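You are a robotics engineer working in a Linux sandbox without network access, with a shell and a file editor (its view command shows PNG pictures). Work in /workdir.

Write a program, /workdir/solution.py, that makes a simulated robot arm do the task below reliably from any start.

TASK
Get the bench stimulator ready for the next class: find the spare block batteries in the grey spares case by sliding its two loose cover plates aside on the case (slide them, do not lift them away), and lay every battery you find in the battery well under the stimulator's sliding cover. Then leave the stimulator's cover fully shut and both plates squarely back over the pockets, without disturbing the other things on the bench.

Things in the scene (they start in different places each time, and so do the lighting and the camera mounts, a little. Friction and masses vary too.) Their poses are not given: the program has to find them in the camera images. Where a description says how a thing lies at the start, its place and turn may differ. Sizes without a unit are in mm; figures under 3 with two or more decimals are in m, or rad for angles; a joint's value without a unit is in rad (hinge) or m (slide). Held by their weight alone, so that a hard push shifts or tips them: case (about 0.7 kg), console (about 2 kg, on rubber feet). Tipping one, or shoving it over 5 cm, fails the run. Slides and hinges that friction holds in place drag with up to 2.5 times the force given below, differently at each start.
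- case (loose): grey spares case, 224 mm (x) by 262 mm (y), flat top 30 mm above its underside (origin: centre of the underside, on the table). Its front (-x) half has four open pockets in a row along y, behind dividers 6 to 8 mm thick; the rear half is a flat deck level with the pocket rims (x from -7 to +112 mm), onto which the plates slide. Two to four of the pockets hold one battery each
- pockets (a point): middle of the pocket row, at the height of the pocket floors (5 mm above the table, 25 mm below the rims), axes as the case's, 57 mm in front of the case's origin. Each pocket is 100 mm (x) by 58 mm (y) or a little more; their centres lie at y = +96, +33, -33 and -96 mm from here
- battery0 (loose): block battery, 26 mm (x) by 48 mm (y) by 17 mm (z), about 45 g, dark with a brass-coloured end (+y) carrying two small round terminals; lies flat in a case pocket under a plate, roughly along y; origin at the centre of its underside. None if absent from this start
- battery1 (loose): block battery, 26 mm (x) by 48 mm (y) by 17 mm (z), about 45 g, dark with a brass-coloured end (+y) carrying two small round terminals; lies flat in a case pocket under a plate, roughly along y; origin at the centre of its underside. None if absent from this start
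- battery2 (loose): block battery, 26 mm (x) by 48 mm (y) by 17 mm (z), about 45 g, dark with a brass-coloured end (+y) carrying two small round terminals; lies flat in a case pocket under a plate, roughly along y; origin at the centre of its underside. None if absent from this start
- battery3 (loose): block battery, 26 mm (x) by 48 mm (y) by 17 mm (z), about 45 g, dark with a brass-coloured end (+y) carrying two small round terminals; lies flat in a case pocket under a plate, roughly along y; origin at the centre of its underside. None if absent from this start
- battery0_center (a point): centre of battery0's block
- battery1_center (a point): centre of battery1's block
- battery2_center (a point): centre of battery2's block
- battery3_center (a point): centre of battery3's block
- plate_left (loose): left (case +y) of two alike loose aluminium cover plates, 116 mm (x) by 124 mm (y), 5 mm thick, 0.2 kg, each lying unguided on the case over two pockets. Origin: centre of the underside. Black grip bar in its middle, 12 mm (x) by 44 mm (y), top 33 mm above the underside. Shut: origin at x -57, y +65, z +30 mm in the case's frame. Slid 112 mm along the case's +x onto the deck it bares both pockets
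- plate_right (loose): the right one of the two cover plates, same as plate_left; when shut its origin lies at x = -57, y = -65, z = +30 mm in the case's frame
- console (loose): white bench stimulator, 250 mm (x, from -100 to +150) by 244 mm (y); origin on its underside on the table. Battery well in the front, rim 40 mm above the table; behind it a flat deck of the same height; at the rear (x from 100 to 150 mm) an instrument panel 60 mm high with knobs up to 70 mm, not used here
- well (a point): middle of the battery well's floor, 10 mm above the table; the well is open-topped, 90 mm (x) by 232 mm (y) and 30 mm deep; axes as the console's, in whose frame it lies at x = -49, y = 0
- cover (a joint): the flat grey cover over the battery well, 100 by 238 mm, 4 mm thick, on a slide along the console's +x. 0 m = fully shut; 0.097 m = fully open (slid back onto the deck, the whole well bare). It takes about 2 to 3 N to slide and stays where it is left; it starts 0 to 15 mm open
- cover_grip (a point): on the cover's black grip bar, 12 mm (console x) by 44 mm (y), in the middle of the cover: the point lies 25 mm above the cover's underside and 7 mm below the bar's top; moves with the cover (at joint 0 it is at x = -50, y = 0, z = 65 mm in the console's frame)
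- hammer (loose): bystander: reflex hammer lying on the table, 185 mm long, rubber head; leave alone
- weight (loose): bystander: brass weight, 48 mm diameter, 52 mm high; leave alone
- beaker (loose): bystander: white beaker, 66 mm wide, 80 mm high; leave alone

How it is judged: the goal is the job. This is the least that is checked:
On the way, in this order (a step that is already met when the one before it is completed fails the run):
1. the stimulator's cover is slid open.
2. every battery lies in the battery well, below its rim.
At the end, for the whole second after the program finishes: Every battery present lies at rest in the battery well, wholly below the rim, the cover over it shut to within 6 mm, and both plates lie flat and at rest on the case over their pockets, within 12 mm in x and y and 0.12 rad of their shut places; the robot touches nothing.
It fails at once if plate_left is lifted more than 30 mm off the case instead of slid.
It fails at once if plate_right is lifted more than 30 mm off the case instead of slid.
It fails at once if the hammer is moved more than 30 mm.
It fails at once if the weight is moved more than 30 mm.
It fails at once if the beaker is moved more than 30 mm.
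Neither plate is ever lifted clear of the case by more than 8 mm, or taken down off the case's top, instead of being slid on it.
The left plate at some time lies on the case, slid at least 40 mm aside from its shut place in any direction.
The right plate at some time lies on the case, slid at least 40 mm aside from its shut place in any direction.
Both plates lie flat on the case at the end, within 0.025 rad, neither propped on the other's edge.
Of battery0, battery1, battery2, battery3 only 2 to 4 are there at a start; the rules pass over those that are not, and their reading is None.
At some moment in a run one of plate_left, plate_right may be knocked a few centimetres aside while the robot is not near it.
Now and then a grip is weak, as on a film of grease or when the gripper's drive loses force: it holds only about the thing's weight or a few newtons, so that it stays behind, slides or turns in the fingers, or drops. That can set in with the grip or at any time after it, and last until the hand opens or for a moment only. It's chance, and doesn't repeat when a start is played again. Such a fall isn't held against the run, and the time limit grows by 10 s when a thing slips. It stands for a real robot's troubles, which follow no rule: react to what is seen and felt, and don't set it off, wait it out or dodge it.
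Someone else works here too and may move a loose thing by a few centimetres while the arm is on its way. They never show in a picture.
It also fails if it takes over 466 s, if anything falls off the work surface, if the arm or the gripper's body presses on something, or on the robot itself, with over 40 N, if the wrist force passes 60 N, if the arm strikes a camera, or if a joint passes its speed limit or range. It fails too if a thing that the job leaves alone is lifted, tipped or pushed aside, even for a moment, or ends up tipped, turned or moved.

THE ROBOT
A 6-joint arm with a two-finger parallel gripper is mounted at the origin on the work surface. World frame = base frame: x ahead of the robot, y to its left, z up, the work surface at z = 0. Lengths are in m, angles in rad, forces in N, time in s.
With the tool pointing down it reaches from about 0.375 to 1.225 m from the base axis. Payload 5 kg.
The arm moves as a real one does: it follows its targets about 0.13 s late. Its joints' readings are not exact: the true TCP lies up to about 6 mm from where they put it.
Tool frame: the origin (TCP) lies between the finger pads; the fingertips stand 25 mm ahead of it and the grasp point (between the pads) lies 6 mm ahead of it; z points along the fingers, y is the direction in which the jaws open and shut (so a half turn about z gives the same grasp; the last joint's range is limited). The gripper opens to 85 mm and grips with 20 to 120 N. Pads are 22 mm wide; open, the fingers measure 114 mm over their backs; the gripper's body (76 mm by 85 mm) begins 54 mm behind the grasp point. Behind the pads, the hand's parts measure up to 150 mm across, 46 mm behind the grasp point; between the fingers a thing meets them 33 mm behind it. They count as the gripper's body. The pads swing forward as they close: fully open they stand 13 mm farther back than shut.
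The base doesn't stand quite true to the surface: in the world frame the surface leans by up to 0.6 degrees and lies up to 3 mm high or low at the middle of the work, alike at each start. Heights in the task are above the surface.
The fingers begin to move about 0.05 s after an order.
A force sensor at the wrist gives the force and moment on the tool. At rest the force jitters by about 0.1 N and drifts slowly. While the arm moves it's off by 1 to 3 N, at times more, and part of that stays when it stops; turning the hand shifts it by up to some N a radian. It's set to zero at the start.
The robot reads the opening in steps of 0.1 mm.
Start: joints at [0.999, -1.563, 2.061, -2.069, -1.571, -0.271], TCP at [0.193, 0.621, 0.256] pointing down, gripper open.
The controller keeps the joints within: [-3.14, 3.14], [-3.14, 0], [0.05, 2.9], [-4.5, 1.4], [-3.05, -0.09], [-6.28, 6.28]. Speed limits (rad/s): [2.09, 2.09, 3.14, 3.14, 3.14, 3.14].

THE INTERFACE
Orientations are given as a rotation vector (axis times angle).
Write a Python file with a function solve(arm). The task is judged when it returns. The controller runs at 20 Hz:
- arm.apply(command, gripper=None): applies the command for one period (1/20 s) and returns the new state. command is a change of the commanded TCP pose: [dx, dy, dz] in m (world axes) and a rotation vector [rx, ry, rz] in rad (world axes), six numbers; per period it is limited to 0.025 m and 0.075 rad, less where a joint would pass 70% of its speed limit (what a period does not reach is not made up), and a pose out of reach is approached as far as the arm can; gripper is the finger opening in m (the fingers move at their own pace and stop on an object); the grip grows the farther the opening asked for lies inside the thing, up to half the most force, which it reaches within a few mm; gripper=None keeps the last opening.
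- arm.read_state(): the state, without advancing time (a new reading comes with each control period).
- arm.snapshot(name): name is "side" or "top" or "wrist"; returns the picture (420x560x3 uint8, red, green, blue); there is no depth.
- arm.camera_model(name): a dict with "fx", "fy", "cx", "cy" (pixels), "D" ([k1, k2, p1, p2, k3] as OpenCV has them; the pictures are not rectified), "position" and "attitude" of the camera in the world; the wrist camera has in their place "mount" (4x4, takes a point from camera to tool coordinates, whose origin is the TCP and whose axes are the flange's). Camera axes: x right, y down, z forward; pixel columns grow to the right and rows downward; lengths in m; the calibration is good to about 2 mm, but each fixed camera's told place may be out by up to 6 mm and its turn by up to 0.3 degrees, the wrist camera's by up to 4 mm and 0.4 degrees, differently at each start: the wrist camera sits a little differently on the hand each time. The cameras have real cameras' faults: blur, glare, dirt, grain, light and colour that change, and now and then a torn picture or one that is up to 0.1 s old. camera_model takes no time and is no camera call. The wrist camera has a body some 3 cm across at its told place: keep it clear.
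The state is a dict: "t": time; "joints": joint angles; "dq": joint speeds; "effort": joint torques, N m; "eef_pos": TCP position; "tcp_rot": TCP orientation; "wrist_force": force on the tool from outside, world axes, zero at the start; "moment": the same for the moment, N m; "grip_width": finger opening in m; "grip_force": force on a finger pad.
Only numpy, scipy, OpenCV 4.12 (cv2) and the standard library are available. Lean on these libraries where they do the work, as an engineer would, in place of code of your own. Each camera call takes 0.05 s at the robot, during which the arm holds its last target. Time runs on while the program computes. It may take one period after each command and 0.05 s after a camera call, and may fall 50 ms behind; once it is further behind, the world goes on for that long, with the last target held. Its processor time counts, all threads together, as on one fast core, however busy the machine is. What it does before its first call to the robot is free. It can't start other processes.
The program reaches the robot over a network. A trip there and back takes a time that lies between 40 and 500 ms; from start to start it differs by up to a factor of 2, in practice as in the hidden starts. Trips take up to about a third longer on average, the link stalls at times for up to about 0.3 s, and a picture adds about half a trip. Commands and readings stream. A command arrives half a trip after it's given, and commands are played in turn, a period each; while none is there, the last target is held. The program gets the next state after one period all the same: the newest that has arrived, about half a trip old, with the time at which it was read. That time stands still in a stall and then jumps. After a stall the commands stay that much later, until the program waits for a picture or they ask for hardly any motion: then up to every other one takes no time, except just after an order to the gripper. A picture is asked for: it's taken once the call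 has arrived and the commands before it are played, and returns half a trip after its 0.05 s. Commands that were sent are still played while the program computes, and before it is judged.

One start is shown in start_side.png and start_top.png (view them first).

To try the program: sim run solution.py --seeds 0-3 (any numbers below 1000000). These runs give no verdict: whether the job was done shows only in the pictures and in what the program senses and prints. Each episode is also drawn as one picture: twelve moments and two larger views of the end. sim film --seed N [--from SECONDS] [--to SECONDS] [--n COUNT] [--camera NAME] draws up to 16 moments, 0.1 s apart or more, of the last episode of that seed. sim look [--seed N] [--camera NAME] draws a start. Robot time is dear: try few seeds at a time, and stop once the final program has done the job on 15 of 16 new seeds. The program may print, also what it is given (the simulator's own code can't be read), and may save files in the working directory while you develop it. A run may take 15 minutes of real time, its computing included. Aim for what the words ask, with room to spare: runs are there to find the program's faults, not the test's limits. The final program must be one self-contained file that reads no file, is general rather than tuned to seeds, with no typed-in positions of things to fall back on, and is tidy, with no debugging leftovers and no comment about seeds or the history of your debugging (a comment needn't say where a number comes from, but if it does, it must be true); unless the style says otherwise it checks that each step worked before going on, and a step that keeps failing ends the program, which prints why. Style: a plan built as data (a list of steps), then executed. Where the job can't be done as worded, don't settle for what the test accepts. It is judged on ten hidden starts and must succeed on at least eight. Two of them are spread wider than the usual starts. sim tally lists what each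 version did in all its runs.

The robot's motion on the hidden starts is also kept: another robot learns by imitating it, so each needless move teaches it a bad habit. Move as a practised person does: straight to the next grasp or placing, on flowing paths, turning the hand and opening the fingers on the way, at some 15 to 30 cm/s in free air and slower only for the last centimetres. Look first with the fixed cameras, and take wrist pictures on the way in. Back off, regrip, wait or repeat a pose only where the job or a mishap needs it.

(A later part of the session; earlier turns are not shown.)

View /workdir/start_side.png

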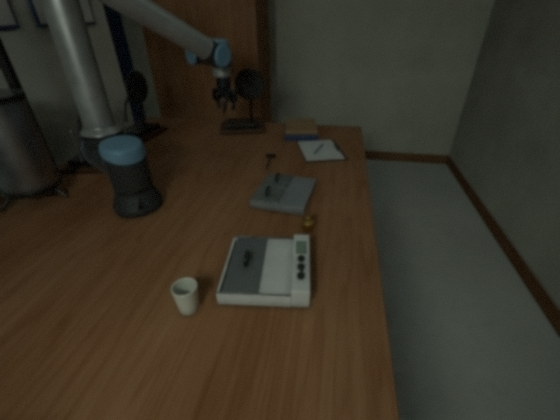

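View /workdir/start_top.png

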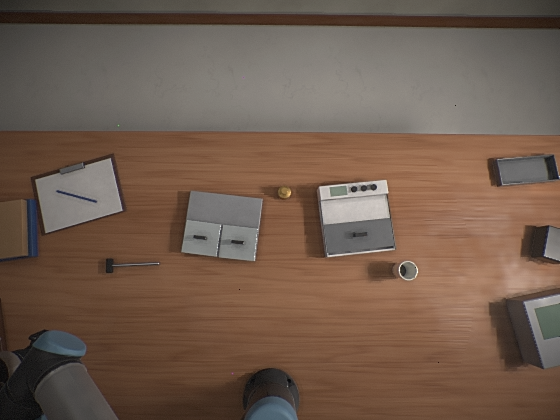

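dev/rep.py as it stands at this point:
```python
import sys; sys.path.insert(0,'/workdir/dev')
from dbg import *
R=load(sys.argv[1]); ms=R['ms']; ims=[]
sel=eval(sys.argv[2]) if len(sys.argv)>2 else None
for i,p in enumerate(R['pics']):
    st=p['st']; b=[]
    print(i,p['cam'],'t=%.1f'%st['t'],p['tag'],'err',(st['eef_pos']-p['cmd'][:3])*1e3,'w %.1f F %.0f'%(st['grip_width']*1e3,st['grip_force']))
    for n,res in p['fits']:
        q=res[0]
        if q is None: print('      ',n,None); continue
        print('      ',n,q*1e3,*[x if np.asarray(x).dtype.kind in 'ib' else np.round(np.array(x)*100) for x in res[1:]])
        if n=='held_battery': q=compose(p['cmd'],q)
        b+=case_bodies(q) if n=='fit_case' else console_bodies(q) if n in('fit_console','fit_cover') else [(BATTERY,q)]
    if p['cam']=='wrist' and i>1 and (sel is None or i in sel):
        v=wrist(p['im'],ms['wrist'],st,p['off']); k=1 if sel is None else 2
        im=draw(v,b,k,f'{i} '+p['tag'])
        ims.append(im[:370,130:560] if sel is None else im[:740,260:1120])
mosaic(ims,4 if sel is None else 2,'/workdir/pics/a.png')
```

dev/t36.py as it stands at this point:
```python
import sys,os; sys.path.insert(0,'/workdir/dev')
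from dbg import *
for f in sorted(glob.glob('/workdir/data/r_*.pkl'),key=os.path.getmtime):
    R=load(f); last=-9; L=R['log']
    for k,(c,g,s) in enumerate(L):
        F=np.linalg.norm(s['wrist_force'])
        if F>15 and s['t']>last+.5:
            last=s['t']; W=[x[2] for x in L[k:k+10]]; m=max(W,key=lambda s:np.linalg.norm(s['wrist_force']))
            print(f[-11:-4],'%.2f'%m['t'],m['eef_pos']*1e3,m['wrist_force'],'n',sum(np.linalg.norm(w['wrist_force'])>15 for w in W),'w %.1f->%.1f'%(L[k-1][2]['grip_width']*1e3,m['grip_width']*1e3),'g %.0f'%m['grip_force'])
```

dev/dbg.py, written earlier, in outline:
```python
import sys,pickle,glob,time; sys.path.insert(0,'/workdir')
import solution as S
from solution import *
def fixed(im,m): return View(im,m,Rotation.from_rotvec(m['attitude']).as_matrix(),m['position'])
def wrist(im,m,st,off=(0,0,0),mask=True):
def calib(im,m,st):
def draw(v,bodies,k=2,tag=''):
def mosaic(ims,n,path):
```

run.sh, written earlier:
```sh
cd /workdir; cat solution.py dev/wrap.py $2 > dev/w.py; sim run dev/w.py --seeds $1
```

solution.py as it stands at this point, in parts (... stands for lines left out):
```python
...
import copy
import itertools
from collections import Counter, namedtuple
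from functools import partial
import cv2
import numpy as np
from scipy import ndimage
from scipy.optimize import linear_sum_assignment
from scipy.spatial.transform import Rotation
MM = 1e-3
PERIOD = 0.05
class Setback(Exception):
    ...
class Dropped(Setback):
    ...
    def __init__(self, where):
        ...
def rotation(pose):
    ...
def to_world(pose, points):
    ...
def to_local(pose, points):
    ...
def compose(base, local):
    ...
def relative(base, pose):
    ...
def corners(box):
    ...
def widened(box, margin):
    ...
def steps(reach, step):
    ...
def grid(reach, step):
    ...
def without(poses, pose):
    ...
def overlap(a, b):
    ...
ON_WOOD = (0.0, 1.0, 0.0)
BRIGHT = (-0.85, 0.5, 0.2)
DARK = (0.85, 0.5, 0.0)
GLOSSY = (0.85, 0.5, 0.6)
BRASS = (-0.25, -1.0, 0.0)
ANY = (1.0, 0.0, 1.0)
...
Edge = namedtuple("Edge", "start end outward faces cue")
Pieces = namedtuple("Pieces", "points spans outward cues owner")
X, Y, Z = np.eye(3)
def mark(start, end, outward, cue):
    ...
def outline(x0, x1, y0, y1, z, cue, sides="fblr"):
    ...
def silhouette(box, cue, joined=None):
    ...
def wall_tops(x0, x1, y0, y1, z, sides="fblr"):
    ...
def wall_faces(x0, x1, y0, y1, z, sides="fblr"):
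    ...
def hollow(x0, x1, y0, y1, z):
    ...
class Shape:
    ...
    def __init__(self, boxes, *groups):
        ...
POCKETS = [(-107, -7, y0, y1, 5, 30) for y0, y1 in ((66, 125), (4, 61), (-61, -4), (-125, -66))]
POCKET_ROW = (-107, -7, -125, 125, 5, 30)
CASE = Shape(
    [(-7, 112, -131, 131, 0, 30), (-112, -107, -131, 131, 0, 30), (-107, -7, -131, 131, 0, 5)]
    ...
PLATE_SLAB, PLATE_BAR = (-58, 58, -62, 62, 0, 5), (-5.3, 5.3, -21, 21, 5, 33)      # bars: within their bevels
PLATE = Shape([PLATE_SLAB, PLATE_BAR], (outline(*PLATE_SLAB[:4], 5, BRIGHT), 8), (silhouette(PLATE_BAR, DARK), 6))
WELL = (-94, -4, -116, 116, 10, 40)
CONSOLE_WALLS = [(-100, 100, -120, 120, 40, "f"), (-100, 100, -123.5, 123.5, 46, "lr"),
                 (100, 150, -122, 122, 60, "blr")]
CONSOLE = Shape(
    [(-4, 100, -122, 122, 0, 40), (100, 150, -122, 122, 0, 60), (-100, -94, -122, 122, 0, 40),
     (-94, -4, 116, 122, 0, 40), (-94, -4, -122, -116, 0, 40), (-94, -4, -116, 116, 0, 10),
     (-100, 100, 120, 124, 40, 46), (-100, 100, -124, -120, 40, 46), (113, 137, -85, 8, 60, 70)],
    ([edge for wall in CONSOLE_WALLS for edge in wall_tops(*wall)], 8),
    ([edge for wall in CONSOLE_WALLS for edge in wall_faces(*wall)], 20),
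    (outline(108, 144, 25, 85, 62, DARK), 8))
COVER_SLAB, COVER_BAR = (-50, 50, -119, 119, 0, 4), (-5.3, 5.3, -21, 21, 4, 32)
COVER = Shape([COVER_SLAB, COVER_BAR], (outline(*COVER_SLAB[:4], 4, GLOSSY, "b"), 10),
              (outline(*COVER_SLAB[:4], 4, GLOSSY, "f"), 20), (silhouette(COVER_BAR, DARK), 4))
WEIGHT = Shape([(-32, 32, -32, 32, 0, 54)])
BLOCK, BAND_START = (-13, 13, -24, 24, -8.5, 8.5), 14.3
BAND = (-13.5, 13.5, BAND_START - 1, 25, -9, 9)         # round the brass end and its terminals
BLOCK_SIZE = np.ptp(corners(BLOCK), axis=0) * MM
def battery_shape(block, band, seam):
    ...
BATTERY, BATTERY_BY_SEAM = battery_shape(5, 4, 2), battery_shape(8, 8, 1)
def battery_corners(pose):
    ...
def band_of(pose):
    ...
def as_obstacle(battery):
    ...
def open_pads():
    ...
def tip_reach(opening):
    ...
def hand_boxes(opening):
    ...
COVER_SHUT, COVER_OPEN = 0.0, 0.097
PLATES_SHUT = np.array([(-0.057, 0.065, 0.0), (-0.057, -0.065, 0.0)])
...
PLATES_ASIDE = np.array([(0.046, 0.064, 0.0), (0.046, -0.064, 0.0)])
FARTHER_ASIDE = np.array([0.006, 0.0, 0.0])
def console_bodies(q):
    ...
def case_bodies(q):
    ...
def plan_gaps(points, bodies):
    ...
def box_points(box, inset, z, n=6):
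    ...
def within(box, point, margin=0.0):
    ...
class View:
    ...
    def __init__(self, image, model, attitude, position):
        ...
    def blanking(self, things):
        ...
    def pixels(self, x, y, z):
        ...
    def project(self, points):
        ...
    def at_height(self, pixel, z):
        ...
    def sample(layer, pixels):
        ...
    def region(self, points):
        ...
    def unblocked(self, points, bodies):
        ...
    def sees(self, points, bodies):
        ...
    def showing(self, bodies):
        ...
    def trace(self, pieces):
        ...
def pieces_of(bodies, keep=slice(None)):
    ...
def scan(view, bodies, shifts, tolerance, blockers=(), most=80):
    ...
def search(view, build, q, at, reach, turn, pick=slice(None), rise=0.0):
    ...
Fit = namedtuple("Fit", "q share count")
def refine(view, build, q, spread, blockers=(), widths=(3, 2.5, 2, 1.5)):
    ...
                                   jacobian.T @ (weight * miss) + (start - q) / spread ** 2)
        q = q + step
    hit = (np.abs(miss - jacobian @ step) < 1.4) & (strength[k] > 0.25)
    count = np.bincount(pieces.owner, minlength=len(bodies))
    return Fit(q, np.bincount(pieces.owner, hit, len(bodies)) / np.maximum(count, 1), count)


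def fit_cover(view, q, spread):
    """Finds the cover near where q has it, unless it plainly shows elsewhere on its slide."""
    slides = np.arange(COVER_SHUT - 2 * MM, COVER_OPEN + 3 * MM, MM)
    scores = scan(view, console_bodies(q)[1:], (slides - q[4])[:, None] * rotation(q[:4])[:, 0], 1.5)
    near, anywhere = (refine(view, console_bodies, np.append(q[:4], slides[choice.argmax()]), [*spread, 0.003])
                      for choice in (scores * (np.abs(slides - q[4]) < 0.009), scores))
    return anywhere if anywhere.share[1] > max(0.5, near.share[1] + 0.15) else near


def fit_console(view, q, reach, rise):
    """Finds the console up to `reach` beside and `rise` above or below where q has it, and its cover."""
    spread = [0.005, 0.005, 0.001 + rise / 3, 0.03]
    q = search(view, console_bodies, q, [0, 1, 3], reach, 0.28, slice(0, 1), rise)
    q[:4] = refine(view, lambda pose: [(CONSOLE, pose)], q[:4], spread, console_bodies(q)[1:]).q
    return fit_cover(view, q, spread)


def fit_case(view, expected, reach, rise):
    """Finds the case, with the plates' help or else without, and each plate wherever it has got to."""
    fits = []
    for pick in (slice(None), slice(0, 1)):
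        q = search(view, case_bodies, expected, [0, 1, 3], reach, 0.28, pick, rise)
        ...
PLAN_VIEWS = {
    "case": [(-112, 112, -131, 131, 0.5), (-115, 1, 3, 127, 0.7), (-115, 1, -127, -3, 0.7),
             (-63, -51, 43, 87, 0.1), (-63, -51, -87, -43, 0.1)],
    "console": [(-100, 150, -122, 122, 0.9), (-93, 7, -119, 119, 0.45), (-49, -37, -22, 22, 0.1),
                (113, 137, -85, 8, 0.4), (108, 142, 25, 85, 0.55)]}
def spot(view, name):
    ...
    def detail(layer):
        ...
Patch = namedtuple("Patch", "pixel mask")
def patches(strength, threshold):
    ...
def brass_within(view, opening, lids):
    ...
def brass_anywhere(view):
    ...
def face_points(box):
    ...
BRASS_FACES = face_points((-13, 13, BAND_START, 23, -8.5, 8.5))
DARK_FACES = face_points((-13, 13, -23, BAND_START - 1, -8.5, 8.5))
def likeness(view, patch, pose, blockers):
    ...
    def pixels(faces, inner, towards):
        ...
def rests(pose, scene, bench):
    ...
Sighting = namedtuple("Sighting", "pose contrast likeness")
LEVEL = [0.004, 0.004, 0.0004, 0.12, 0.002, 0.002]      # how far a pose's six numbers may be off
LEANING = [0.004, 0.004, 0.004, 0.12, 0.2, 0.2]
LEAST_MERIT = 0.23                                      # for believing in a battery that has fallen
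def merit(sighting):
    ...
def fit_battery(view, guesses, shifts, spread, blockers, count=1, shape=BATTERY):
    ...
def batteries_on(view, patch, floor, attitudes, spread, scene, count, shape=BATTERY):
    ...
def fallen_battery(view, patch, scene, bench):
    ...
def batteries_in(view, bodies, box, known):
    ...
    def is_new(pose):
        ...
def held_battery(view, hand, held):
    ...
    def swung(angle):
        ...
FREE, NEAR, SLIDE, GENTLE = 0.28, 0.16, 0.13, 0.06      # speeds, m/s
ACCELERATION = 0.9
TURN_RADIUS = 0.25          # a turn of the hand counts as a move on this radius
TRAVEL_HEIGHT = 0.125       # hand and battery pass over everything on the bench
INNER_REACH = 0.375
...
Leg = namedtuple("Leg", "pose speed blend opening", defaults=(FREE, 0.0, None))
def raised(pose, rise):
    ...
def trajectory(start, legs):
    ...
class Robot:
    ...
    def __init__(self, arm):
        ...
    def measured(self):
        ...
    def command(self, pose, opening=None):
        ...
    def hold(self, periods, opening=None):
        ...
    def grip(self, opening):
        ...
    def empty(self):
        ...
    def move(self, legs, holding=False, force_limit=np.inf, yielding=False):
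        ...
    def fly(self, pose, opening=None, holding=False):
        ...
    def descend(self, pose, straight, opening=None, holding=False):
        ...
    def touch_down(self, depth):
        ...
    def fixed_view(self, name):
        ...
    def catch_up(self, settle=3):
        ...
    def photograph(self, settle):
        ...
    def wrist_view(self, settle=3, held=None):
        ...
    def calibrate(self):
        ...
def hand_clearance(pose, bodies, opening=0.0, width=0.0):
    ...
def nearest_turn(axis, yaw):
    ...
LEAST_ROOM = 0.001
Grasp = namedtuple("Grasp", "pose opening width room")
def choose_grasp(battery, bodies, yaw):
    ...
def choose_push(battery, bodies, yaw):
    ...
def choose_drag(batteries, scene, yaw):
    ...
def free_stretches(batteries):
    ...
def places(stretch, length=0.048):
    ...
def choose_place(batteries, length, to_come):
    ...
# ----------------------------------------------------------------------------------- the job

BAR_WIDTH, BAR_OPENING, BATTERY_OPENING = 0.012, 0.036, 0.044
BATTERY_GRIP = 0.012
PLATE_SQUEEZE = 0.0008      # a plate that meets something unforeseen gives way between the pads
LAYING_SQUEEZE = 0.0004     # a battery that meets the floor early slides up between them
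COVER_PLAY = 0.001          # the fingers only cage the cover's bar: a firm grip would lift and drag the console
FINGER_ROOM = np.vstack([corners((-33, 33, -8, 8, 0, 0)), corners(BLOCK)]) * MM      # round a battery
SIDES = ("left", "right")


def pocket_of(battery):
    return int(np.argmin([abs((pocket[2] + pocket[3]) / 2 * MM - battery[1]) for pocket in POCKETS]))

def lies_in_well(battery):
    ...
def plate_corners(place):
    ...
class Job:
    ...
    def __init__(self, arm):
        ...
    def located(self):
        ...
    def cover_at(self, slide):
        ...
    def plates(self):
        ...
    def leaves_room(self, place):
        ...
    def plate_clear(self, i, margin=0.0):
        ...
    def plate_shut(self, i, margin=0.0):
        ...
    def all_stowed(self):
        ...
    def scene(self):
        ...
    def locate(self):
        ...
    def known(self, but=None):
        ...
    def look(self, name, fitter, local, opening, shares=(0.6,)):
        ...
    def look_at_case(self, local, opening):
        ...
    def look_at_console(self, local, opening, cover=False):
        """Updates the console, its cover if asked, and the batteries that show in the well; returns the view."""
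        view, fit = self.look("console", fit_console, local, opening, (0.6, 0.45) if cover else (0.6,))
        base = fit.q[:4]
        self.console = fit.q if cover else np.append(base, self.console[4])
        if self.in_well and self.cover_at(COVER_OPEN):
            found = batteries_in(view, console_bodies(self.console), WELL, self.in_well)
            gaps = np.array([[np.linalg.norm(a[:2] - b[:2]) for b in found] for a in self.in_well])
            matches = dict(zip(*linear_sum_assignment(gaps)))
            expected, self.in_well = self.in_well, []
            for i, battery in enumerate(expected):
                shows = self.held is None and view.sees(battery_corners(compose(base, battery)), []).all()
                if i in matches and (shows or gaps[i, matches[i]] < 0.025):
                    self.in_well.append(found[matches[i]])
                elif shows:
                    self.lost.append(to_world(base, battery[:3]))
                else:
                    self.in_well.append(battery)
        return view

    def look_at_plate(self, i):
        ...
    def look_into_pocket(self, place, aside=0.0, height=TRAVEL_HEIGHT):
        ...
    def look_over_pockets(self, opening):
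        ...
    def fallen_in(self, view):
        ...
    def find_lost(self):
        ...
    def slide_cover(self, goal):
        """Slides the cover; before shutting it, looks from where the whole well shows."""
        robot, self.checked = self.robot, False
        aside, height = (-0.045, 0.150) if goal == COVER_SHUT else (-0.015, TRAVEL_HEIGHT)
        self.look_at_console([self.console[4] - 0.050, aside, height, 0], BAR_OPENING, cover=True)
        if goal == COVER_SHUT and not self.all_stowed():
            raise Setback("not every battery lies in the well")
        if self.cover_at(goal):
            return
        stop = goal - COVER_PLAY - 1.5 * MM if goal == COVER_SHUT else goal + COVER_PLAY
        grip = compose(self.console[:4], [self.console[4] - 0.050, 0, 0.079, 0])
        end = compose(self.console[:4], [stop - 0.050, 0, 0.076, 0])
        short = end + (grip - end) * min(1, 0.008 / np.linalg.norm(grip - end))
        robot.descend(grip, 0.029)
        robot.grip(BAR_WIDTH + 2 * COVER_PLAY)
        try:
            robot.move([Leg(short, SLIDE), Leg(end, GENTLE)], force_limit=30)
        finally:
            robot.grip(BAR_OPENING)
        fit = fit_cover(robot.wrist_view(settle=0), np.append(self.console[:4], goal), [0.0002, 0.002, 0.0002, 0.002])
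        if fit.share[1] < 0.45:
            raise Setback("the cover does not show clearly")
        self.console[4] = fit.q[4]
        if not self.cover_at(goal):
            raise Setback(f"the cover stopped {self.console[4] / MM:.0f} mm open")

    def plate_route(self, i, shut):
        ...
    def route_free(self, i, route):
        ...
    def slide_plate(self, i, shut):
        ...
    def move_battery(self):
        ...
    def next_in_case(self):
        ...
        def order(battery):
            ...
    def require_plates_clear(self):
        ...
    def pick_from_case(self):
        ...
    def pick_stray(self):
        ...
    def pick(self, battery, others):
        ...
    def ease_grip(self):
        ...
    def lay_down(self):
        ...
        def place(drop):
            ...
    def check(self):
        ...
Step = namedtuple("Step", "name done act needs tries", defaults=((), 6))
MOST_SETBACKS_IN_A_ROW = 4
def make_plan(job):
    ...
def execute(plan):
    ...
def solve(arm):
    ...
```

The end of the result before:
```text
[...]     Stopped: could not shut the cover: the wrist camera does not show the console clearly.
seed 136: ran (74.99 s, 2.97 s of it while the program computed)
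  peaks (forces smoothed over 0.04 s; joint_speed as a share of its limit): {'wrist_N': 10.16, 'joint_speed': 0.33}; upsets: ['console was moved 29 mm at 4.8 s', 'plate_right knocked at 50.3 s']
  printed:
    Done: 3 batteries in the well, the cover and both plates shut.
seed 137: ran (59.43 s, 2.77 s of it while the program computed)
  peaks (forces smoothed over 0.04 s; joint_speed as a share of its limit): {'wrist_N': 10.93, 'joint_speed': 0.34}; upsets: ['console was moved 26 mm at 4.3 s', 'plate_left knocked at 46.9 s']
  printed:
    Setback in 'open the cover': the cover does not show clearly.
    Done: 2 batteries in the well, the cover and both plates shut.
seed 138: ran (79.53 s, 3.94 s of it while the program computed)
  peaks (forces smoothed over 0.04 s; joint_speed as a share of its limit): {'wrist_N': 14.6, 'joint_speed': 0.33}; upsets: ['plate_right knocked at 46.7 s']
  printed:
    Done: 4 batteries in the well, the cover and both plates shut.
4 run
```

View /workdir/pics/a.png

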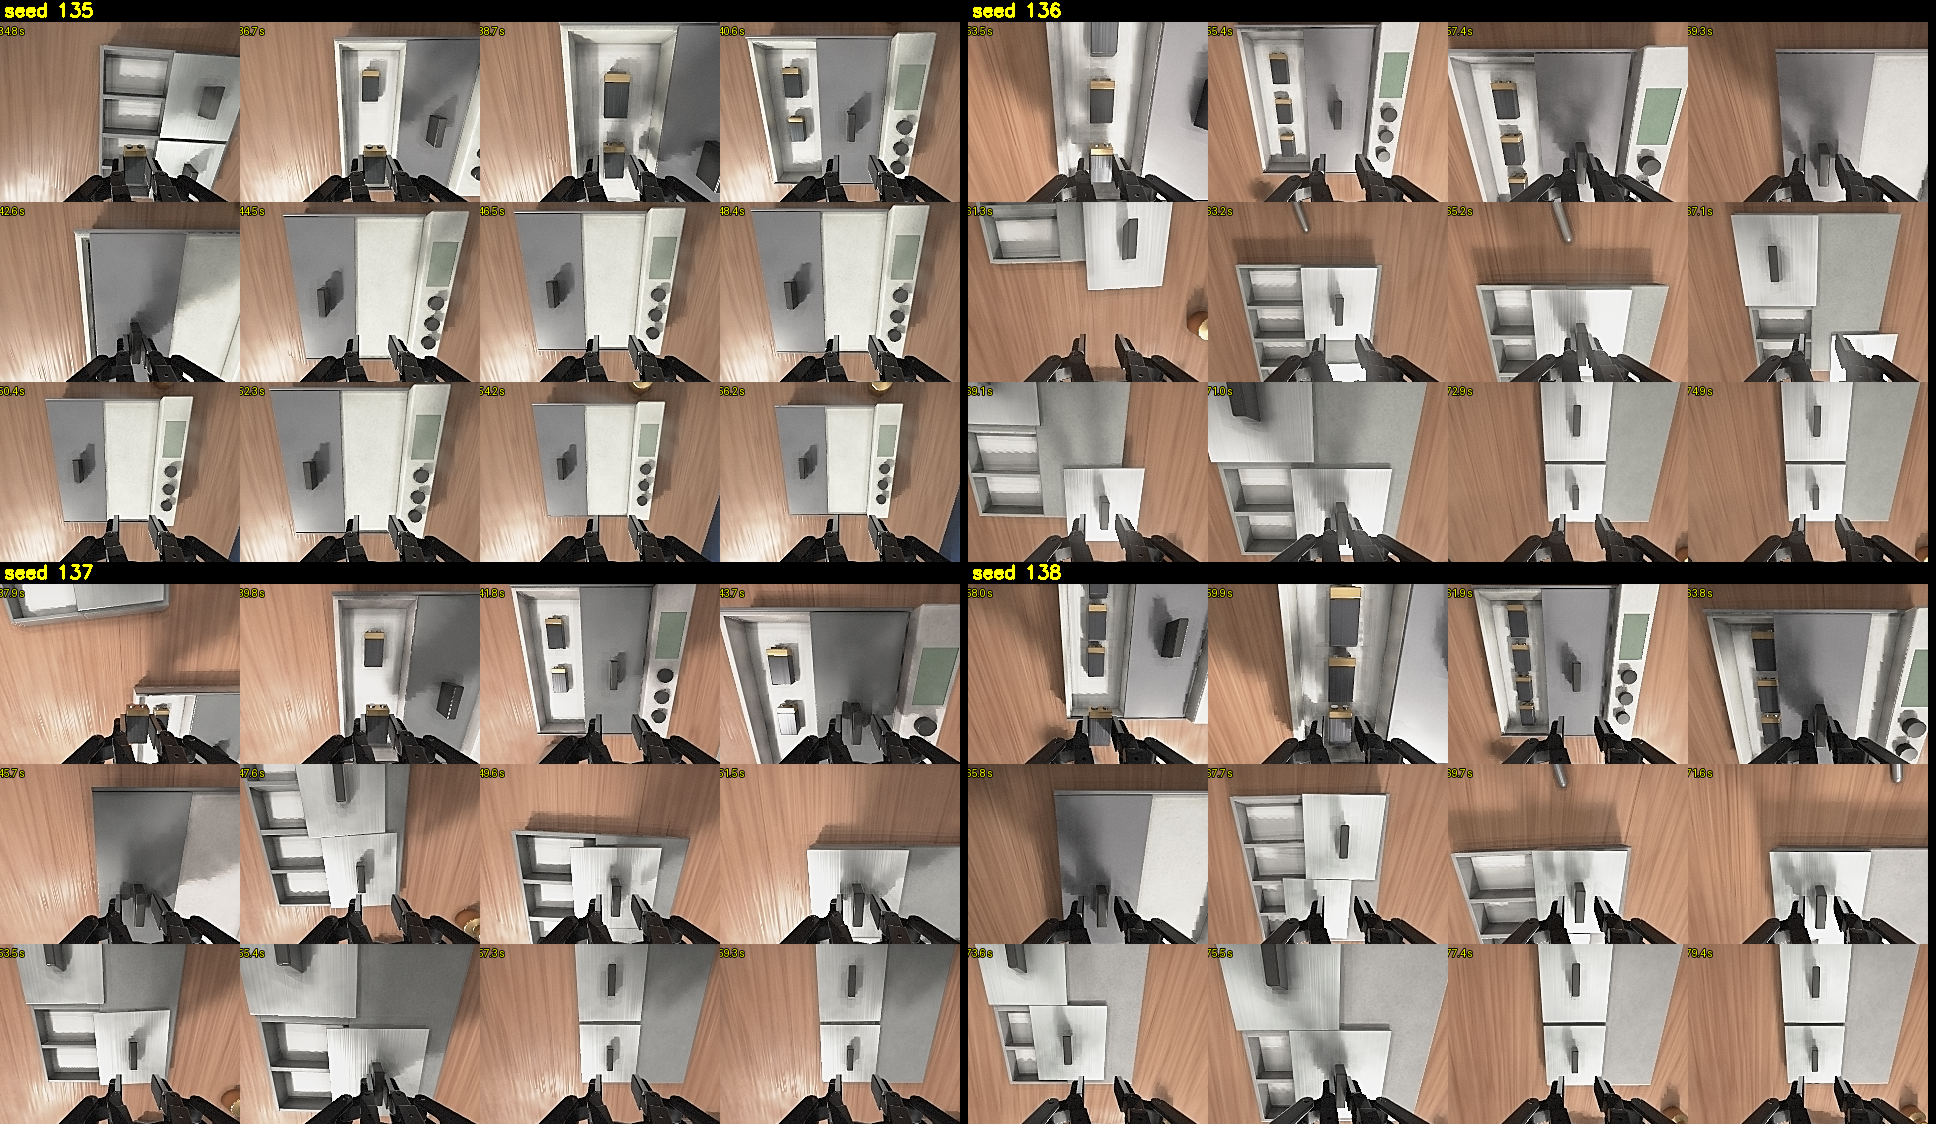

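```bash
cd /workdir && cat > dev/short.py <<'E'
def _quit(self,*a,**k): raise SystemExit
Job.slide_plate=_quit
E
bash dev/run.sh 137 dev/short.py | grep -v drawn; bash dev/run.sh 135 | tee dev/last.txt| grep -v drawn; K=$(sed -n 's/.* key \([0-9]*\)/\1/p' dev/last.txt); python3 dev/rep.py $K | grep -v battery
```

```text
seed 137: stopped at 10.98 s: the program stopped with an error, or used up its computing time (10.98 s, 0.42 s of it while the program computed)
  peaks (forces smoothed over 0.04 s; joint_speed as a share of its limit): {'wrist_N': 6.44, 'joint_speed': 0.33}; upsets: ['console was moved 26 mm at 4.3 s']
  printed:
    0.0 key 4245039
    9.1 Setback in 'open the cover': the cover does not show clearly.
    10.8 cover 97.8 plates [0. 0. 0. 0. 0. 0.] well []
1 run
seed 135: ran (57.28 s, 3.2 s of it while the program computed)
  peaks (forces smoothed over 0.04 s; joint_speed as a share of its limit): {'wrist_N': 32.25, 'joint_speed': 0.32}; upsets: ['plate_left knocked at 40.6 s']
  printed:
    0.0 key 4213236
    55.6 Done: 2 batteries in the well, the cover and both plates shut.
    55.6 cover 0.4 plates [-0.9  0.7  5.8 -0.9  0.7  0.2] well [[-50, 64, 18, -18], [-49, -16, 18, 9]]
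1 run
0 top t=0.4 find the case and the stimulator err [0. 0. 0.] w 85.4 F 0
1 wrist t=1.1 find the case and the stimulator err [0. 0. 0.] w 85.4 F 0
2 wrist t=5.3 open the cover err [-0.  0. -0.] w 36.0 F 0
       fit_cover [ 593.4 -133.1    4.3    1.5   11.1] [100.  53.] [90 64]
       fit_console [ 593.4 -133.1    4.3    1.5   11.1] [100.  53.] [90 64]
3 wrist t=8.5 open the cover err [ 0. -0.  0.] w 36.0 F 0
       fit_cover [ 593.4 -131.9    4.6    2.4   96.1] [98. 50.] [103  58]
4 wrist t=11.4 slide the left plate aside err [ 0. -0.  0.] w 36.0 F 0
       fit_case [539.3 246.7   6.8 143.9 -56.3  65.1 -10.4 -54.  -67.3  19.9] [ 91.  88. 100.] [75 81 18]
5 wrist t=16.5 slide the right plate aside err [0. 0. 0.] w 36.0 F 0
       fit_case [537.7 244.4   7.6 146.6  46.8  64.9   0.6 -52.8 -66.3  13.4] [92. 83. 85.] [144  48  78]
6 wrist t=21.2 lay the batteries in the well err [0. 0. 0.] w 44.1 F 0
       fit_case [537.1 245.    8.3 145.3  46.9  64.8  -1.9  45.2 -64.1   0.6] [ 88. 100. 100.] [221  74  82]
7 wrist t=22.8 lay the batteries in the well err [-0.  0.  0.] w 44.1 F 0
       fit_case [538.  245.3   7.8 145.   46.7  64.9  -1.6  45.  -64.   -0.9] [ 93. 100. 100.] [190  70  68]
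8 wrist t=27.3 lay the batteries in the well err [-0.  0. -0.] w 25.6 F 13
       fit_cover [ 593.  -130.5    5.    -5.3   98.5] [82. 45.] [85 38]
       fit_console [ 593.  -130.5    5.    -5.3   98.5] [82. 45.] [85 38]
9 wrist t=31.3 lay the batteries in the well err [ 0. -0.  0.] w 44.1 F 0
       fit_case [537.7 247.    8.1 146.   46.8  64.5  -3.5  44.7 -64.7  -4.4] [ 88. 100. 100.] [187  88  34]
10 wrist t=36.7 lay the batteries in the well err [-0.  0. -0.] w 25.6 F 11
       fit_cover [ 593.2 -132.5    4.3    1.8   96.6] [98. 54.] [92 70]
       fit_console [ 593.2 -132.5    4.3    1.8   96.6] [98. 54.] [92 70]
11 wrist t=39.8 shut the cover err [-0.1  0.  -0. ] w 36.0 F 0
       fit_cover [ 593.5 -132.2    5.     2.8   96.4] [92. 66.] [118  70]
       fit_console [ 593.5 -132.2    5.     2.8   96.4] [92. 66.] [118  70]
12 wrist t=43.3 shut the cover err [ 0. -0.  0.] w 36.0 F 0
       fit_cover [ 593.2 -132.5    5.1    2.8    0.4] [95. 48.] [43 60]
13 wrist t=46.1 slide the left plate back err [-0. -0. -0.] w 36.0 F 0
       fit_case [538.1 247.1   8.3 146.3  10.8  49.7  86.3  44.6 -65.3  -4.4] [98. 80.  8.] [168  81  12]
14 wrist t=50.9 slide the right plate back err [-0.  0. -0.] w 36.0 F 0
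       fit_case [538.3 244.7   7.5 144.3 -57.1  65.1  11.1  43.7 -71.7  83.9] [100.  80.  97.] [134  51  78]
15 wrist t=55.6 check the plates err [ 0.  0. -0.] w 36.0 F 0
       fit_case [538.1 244.7   7.9 142.4 -57.9  65.7   5.8 -57.9 -64.3   0.2] [100.  96.  97.] [66 74 79]
```

```bash
cd /workdir && python3 dev/t36.py | tail -3; python3 dev/rep.py 4245039 "[2,3,4]"; cp pics/a.png pics/b.png; python3 dev/rep.py 4213236 "[2,3,11,12]" >/dev/null; python3 -c "
import cv2,numpy as np
cv2.imwrite('pics/a.png',np.vstack([cv2.imread('pics/a.png'),cv2.imread('pics/b.png')[:740]]))"
```

View /workdir/pics/a.png

```text
4309297 59.36 [ 617.7 -393.8   46.3] [-9.7  9.9 56.5] n 10 w 25.3->25.3 g 27
4309297 59.66 [ 617.7 -393.8   46.3] [-9.8  9.9 56.3] n 3 w 25.3->25.3 g 27
4213236 38.22 [ 545.  -147.2   45.5] [-7.2  4.2 35.1] n 2 w 25.6->25.6 g 15
0 top t=0.4 find the case and the stimulator err [ 0.  0. -0.] w 85.4 F 0
1 wrist t=1.1 find the case and the stimulator err [0. 0. 0.] w 85.4 F 0
2 wrist t=5.7 open the cover err [-0.  0. -0.] w 36.0 F 0
       fit_cover [ 639.3 -252.4    4.7  -50.     1. ] [100.  72.] [50 57]
       fit_console [ 639.3 -252.4    4.7  -50.     1. ] [100.  72.] [50 57]
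3 wrist t=9.1 open the cover err [-0. -0.  0.] w 36.0 F 0
       fit_cover [ 639.2 -250.8    4.8  -48.1   96.8] [96. 42.] [103  57]
4 wrist t=10.8 open the cover err [ 0. -0.  0.] w 36.0 F 0
       fit_cover [ 638.6 -251.2    4.8  -48.5   97.8] [100.  71.] [85 68]
       fit_console [ 638.6 -251.2    4.8  -48.5   97.8] [100.  71.] [85 68]
```

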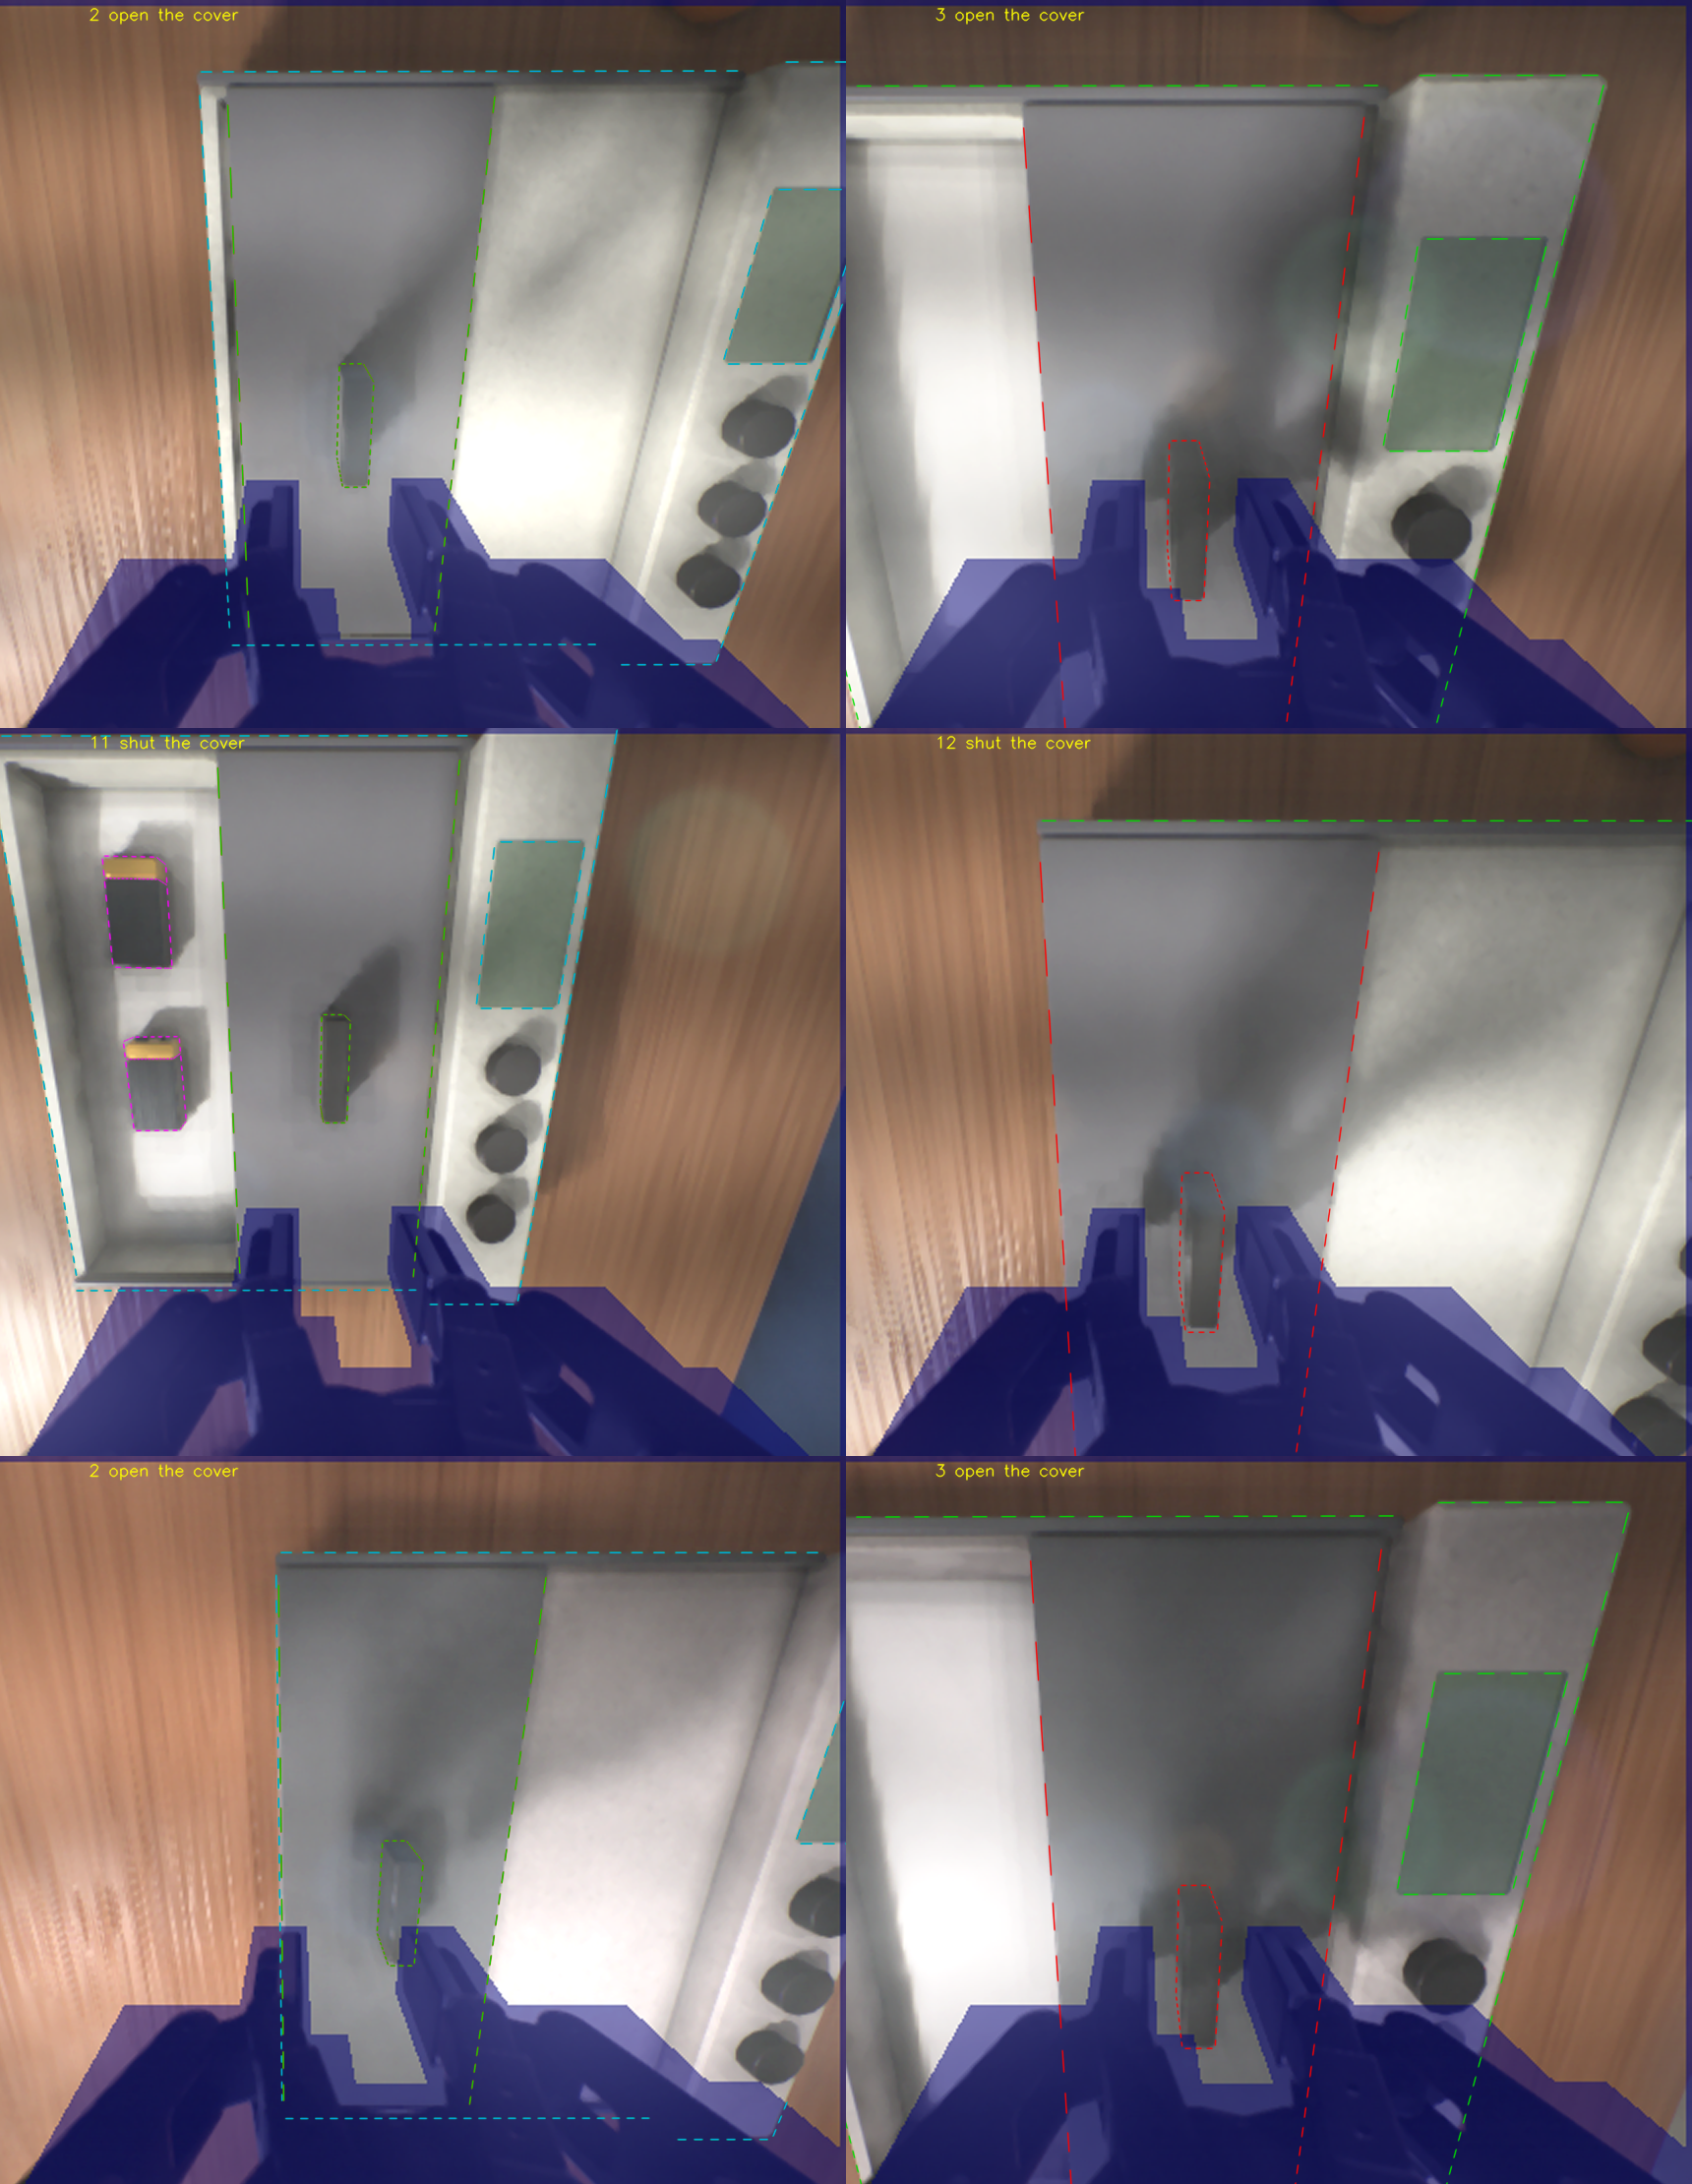

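```bash
cd /workdir && cat > dev/t37.py <<'E'
import sys,os; sys.path.insert(0,'/workdir/dev')
from dbg import *
cv2.setNumThreads(1)
def shape(leak,b,f,bar):
    cue=(0.85,0.5,leak)
    return Shape([COVER_SLAB, COVER_BAR], (outline(*COVER_SLAB[:4], 4, cue, "b"), b),(outline(*COVER_SLAB[:4], 4, cue, "f"), f), (silhouette(COVER_BAR, DARK), bar))
V={'now':COVER,'leak0':shape(0,10,20,4),'leak.2':shape(.2,10,20,4),'leak0 bar8':shape(0,10,10,8),'leak.2 bar8':shape(.2,10,10,8),'leak.6 bar8':shape(.6,10,10,8)}
slides=np.arange(-2,100)*MM; rows=[]
for f in sorted(glob.glob('/workdir/data/r_*.pkl'))[int(sys.argv[1])::4]:
    R=load(f)
    for i,p in enumerate(R['pics']):
        fits=[r for n,r in p.get('fits',[]) if n=='fit_cover']
        if not fits or p['st']['grip_force']>1 or fits[-1][1][0]<.6: continue
        q=fits[-1][0]; v=wrist(p['im'],R['ms']['wrist'],p['st'],p['off']); row={}
        for name,sh in V.items():
            S.COVER=sh; out=[]
            for prior in (q[4],0.097 if q[4]<.05 else 0.):
                qq=np.append(q[:4],prior)
                sc=scan(v,console_bodies(qq)[1:],(slides-prior)[:,None]*rotation(q[:4])[:,0],1.5)
                near=np.abs(slides-q[4])<.009
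                out+=[sc[near].max(),sc[~near].max()]
            sp=[.0002,.002,.0002,.002,.003]
            t=refine(v,console_bodies,q,sp); w=refine(v,console_bodies,np.append(q[:4],slides[(sc*~near).argmax()]),sp)
            row[name]=out+[t.share[1],w.share[1],(t.q[4]-q[4])*1e3]
        rows.append((f[-11:-4],i,q[4],row))
pickle.dump(rows,open('/workdir/dev/c%s.pkl'%sys.argv[1],'wb'))
E
for k in 0 1 2 3; do python3 dev/t37.py $k & done; wait; python3 - <<'E'
import pickle,numpy as np
np.set_printoptions(precision=2,suppress=True,linewidth=200)
rows=sum([pickle.load(open('/workdir/dev/c%d.pkl'%k,'rb')) for k in range(4)],[]); print(len(rows))
for n in rows[0][3]:
    A=np.array([r[3][n] for r in rows])
    print(n); print('  scan margin, right prior',np.sort(A[:,0]-A[:,1])[:8]); print('  scan margin, wrong prior',np.sort(A[:,2]-A[:,3])[:8])
    print('  true share',np.sort(A[:,4])[:8],'false share',np.sort(A[:,5])[::-1][:8]); print('  share margin',np.sort(A[:,4]-A[:,5])[:8],'dslide',np.abs(A[:,6]).max())
A=np.array([r[3]['now'] for r in rows])
for k in np.argsort(A[:,4]-A[:,5])[:8]: print(rows[k][:3],A[k])
E
```

```text
64
now
  scan margin, right prior [0.05 0.07 0.09 0.11 0.11 0.11 0.12 0.12]
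  scan margin, wrong prior [-0.02  0.    0.02  0.03  0.03  0.04  0.05  0.05]
  true share [0.42 0.48 0.52 0.55 0.56 0.58 0.63 0.66] false share [0.39 0.38 0.37 0.36 0.36 0.35 0.35 0.34]
  share margin [0.18 0.22 0.27 0.32 0.33 0.36 0.37 0.38] dslide 1.2192386315401231
leak0
  scan margin, right prior [0.   0.   0.03 0.04 0.06 0.07 0.07 0.09]
  scan margin, wrong prior [-0.09 -0.04  0.01  0.02  0.03  0.03  0.03  0.04]
  true share [0.39 0.41 0.44 0.44 0.45 0.46 0.46 0.47] false share [0.45 0.39 0.38 0.38 0.38 0.36 0.34 0.33]
  share margin [-0.    0.12  0.12  0.15  0.17  0.19  0.21  0.21] dslide 0.5685197089877747
leak.2
  scan margin, right prior [0.05 0.05 0.08 0.08 0.08 0.1  0.1  0.1 ]
  scan margin, wrong prior [-0.07 -0.02  0.01  0.03  0.03  0.03  0.03  0.04]
  true share [0.39 0.45 0.45 0.47 0.47 0.48 0.48 0.49] false share [0.39 0.39 0.38 0.38 0.36 0.35 0.34 0.33]
  share margin [0.12 0.15 0.17 0.22 0.23 0.23 0.29 0.3 ] dslide 0.3704702977404273
leak0 bar8
  scan margin, right prior [-0.09 -0.09 -0.01 -0.01 -0.    0.    0.01  0.01]
  scan margin, wrong prior [-0.11 -0.08 -0.07 -0.03 -0.02 -0.02 -0.02 -0.01]
  true share [0.24 0.29 0.29 0.38 0.38 0.39 0.4  0.4 ] false share [0.48 0.48 0.45 0.44 0.44 0.44 0.43 0.43]
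  share margin [-0.16 -0.13 -0.11 -0.05  0.01  0.06  0.1   0.1 ] dslide 1.0633977478551326
leak.2 bar8
  scan margin, right prior [-0.01 -0.01  0.    0.    0.01  0.02  0.03  0.04]
  scan margin, wrong prior [-0.09 -0.05 -0.05 -0.03 -0.02 -0.02 -0.02 -0.01]
  true share [0.34 0.36 0.4  0.41 0.46 0.49 0.5  0.51] false share [0.61 0.48 0.48 0.46 0.45 0.45 0.44 0.44]
  share margin [-0.04 -0.03 -0.02  0.05  0.1   0.12  0.14  0.15] dslide 1.0633977478551326
leak.6 bar8
  scan margin, right prior [0.01 0.01 0.05 0.05 0.05 0.05 0.05 0.05]
  scan margin, wrong prior [-0.08 -0.02 -0.01 -0.01 -0.01 -0.01  0.01  0.01]
  true share [0.54 0.58 0.6  0.61 0.62 0.62 0.63 0.64] false share [0.48 0.48 0.48 0.46 0.46 0.46 0.45 0.45]
  share margin [0.14 0.17 0.21 0.22 0.23 0.23 0.24 0.25] dslide 1.5222118716719941
('4245039', 3, np.float64(0.09682825177257633)) [0.22 0.16 0.18 0.14 0.42 0.24 0.09]
('4556312', 19, np.float64(0.09572399383359168)) [ 0.35  0.2   0.26  0.28  0.58  0.36 -0.01]
('4213236', 2, np.float64(0.011078161115730048)) [ 0.27  0.11  0.26  0.11  0.55  0.28 -0.02]
('4565189', 3, np.float64(0.09681048104068715)) [0.3  0.18 0.21 0.16 0.68 0.36 0.04]
('4213236', 12, np.float64(0.00042838588661128855)) [0.22 0.13 0.22 0.12 0.48 0.16 0.18]
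('4213236', 3, np.float64(0.09607550925103214)) [0.23 0.18 0.21 0.14 0.52 0.16 0.01]
('4556312', 3, np.float64(0.09651243159965509)) [ 0.36  0.18  0.23  0.19  0.67  0.3  -0.11]
('4213236', 11, np.float64(0.09640027438757298)) [ 0.32  0.17  0.26  0.21  0.66  0.28 -0.01]
```

```bash
cd /workdir && cp solution.py dev/v23.py && python3 - <<'E'
s=open('solution.py').read()
def rep(a,b):
    global s
    assert s.count(a)==1,a
    s=s.replace(a,b)
a=s.index('def fit_cover(view'); b=s.index('def fit_console(view')
s=s[:a]+'''def fit_cover(view, q, spread):
    """Tries the cover near where q has it and at the likeliest other places on its slide.

    Shadow can hide many of its edges, so the share given for it is its lead over the next best place.
    """
    slides = np.arange(COVER_SHUT - 2 * MM, COVER_OPEN + 3 * MM, MM)
    scores = scan(view, console_bodies(q)[1:], (slides - q[4])[:, None] * rotation(q[:4])[:, 0], 1.5)
    starts = [slides[(scores * (np.abs(slides - q[4]) < 0.009)).argmax()]]
    for _ in range(3):
        starts.append(slides[(scores * (np.abs(slides[:, None] - starts).min(1) > 0.009)).argmax()])
    fits = [refine(view, console_bodies, np.append(q[:4], start), [*spread, 0.003]) for start in starts]
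    best = max(fits, key=lambda fit: fit.share[1])
    rival = max(fit.share[1] for fit in fits if abs(fit.q[4] - best.q[4]) > 0.008)
    return best._replace(share=best.share - [0, rival])


'''+s[b:]
rep('(0.6, 0.45) if cover else (0.6,)','(0.6, COVER_LEAD) if cover else (0.6,)')
rep('if fit.share[1] < 0.45:','if fit.share[1] < COVER_LEAD:')
rep('''FINGER_ROOM =''','''COVER_LEAD = 0.08           # for believing in the place where the cover is seen
FINGER_ROOM =''')
open('solution.py','w').write(s)
E
cat > dev/t38.py <<'E'
import sys,os; sys.path.insert(0,'/workdir/dev')
from dbg import *
cv2.setNumThreads(1); rows=[]
for f in sorted(glob.glob('/workdir/data/r_*.pkl'))[int(sys.argv[1])::4]:
    R=load(f)
    for i,p in enumerate(R['pics']):
        names=[n for n,r in p.get('fits',[])]; fits=[r for n,r in p.get('fits',[]) if n=='fit_cover']
        if not fits or fits[-1][1][0]<.6: continue
        q=fits[-1][0]; v=wrist(p['im'],R['ms']['wrist'],p['st'],p['off']); row=[]
        for prior in (q[4],0.097 if q[4]<.05 else 0.,0.05):
            t=time.process_time()
            if 'fit_console' in names: r=fit_console(v,np.append(q[:4]+[.002,-.002,0,.005],prior),.064,0.)
            else: r=fit_cover(v,np.append(q[:4],prior),[0.0002, 0.002, 0.0002, 0.002])
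            row+=[r.share[0],r.share[1],(r.q[4]-q[4])*1e3,np.abs(r.q[:2]-q[:2]).max()*1e3]; t=time.process_time()-t
        rows.append((f[-11:-4],i,p['st']['grip_force']>1,row,t))
pickle.dump(rows,open('/workdir/dev/c%s.pkl'%sys.argv[1],'wb'))
E
for k in 0 1 2 3; do python3 dev/t38.py $k & done; wait; python3 - <<'E'
import pickle,numpy as np
np.set_printoptions(precision=2,suppress=True,linewidth=200)
rows=sum([pickle.load(open('/workdir/dev/c%d.pkl'%k,'rb')) for k in range(4)],[]); print(len(rows),'time',np.mean([r[4] for r in rows]))
for held in (False,True):
  A=np.array([r[3] for r in rows if r[2]==held]); print('holding',held,len(A))
  for k,n in enumerate(('right','opposite','middle')):
    B=A[:,4*k:4*k+4]; print(' ',n,'console',np.sort(B[:,0])[:3],'lead',np.sort(B[:,1])[:6],'dslide',np.sort(np.abs(B[:,2]))[::-1][:4],'dxy',B[:,3].max())
for r in rows:
    if max(abs(x) for x in r[3][2::4])>3: print(r[:3],np.array(r[3]))
E
```

```text
109 time 0.08203584619266054
holding False 64
  right console [0.78 0.82 0.83] lead [0.19 0.21 0.22 0.23 0.25 0.32] dslide [1.52 0.25 0.23 0.18] dxy 16.28744360910267
  opposite console [0.78 0.82 0.83] lead [0.17 0.19 0.2  0.23 0.25 0.32] dslide [1.56 0.26 0.21 0.19] dxy 16.28744360910267
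  middle console [0.78 0.82 0.83] lead [0.08 0.17 0.19 0.21 0.23 0.25] dslide [38.96  1.52  0.26  0.21] dxy 16.28744360910267
holding True 45
  right console [0.61 0.61 0.69] lead [0.03 0.26 0.27 0.3  0.31 0.32] dslide [2.99 0.85 0.27 0.14] dxy 4.438619452952514
  opposite console [0.61 0.63 0.7 ] lead [0.08 0.25 0.27 0.3  0.31 0.36] dslide [1.13 0.6  0.5  0.26] dxy 4.440915802563006
  middle console [0.61 0.61 0.69] lead [0.25 0.26 0.27 0.3  0.31 0.34] dslide [1.88 0.85 0.27 0.14] dxy 4.438619452952514
('4556312', 3, False) [  0.97   0.4   -0.11   0.13   0.97   0.39  -0.1    0.12   0.97   0.08 -38.96   0.12]
```

```bash
cd /workdir && sed -i 's/^COVER_LEAD = 0.08  /COVER_LEAD = 0.1   /' solution.py && grep -n "COVER_LEAD =" solution.py && python3 - <<'E'
import pickle,numpy as np
np.set_printoptions(precision=2,suppress=True,linewidth=200)
rows=sum([pickle.load(open('/workdir/dev/c%d.pkl'%k,'rb')) for k in range(4)],[])
for r in rows:
    if r[3][3]>1.5: print(r[:3],np.array(r[3][:4]))
E
```

```text
1010:COVER_LEAD = 0.1            # for believing in the place where the cover is seen
('4556312', 11, False) [0.87 0.58 1.52 2.62]
('4213236', 8, True) [0.88 0.31 0.27 4.44]
('4332175', 10, True) [ 0.93  0.52 -0.85  2.3 ]
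('4332175', 20, False) [ 0.95  0.4  -0.08  1.57]
('4306010', 2, False) [ 0.78  0.23 -0.04 16.29]
('4565189', 15, False) [0.89 0.36 0.15 1.73]
```

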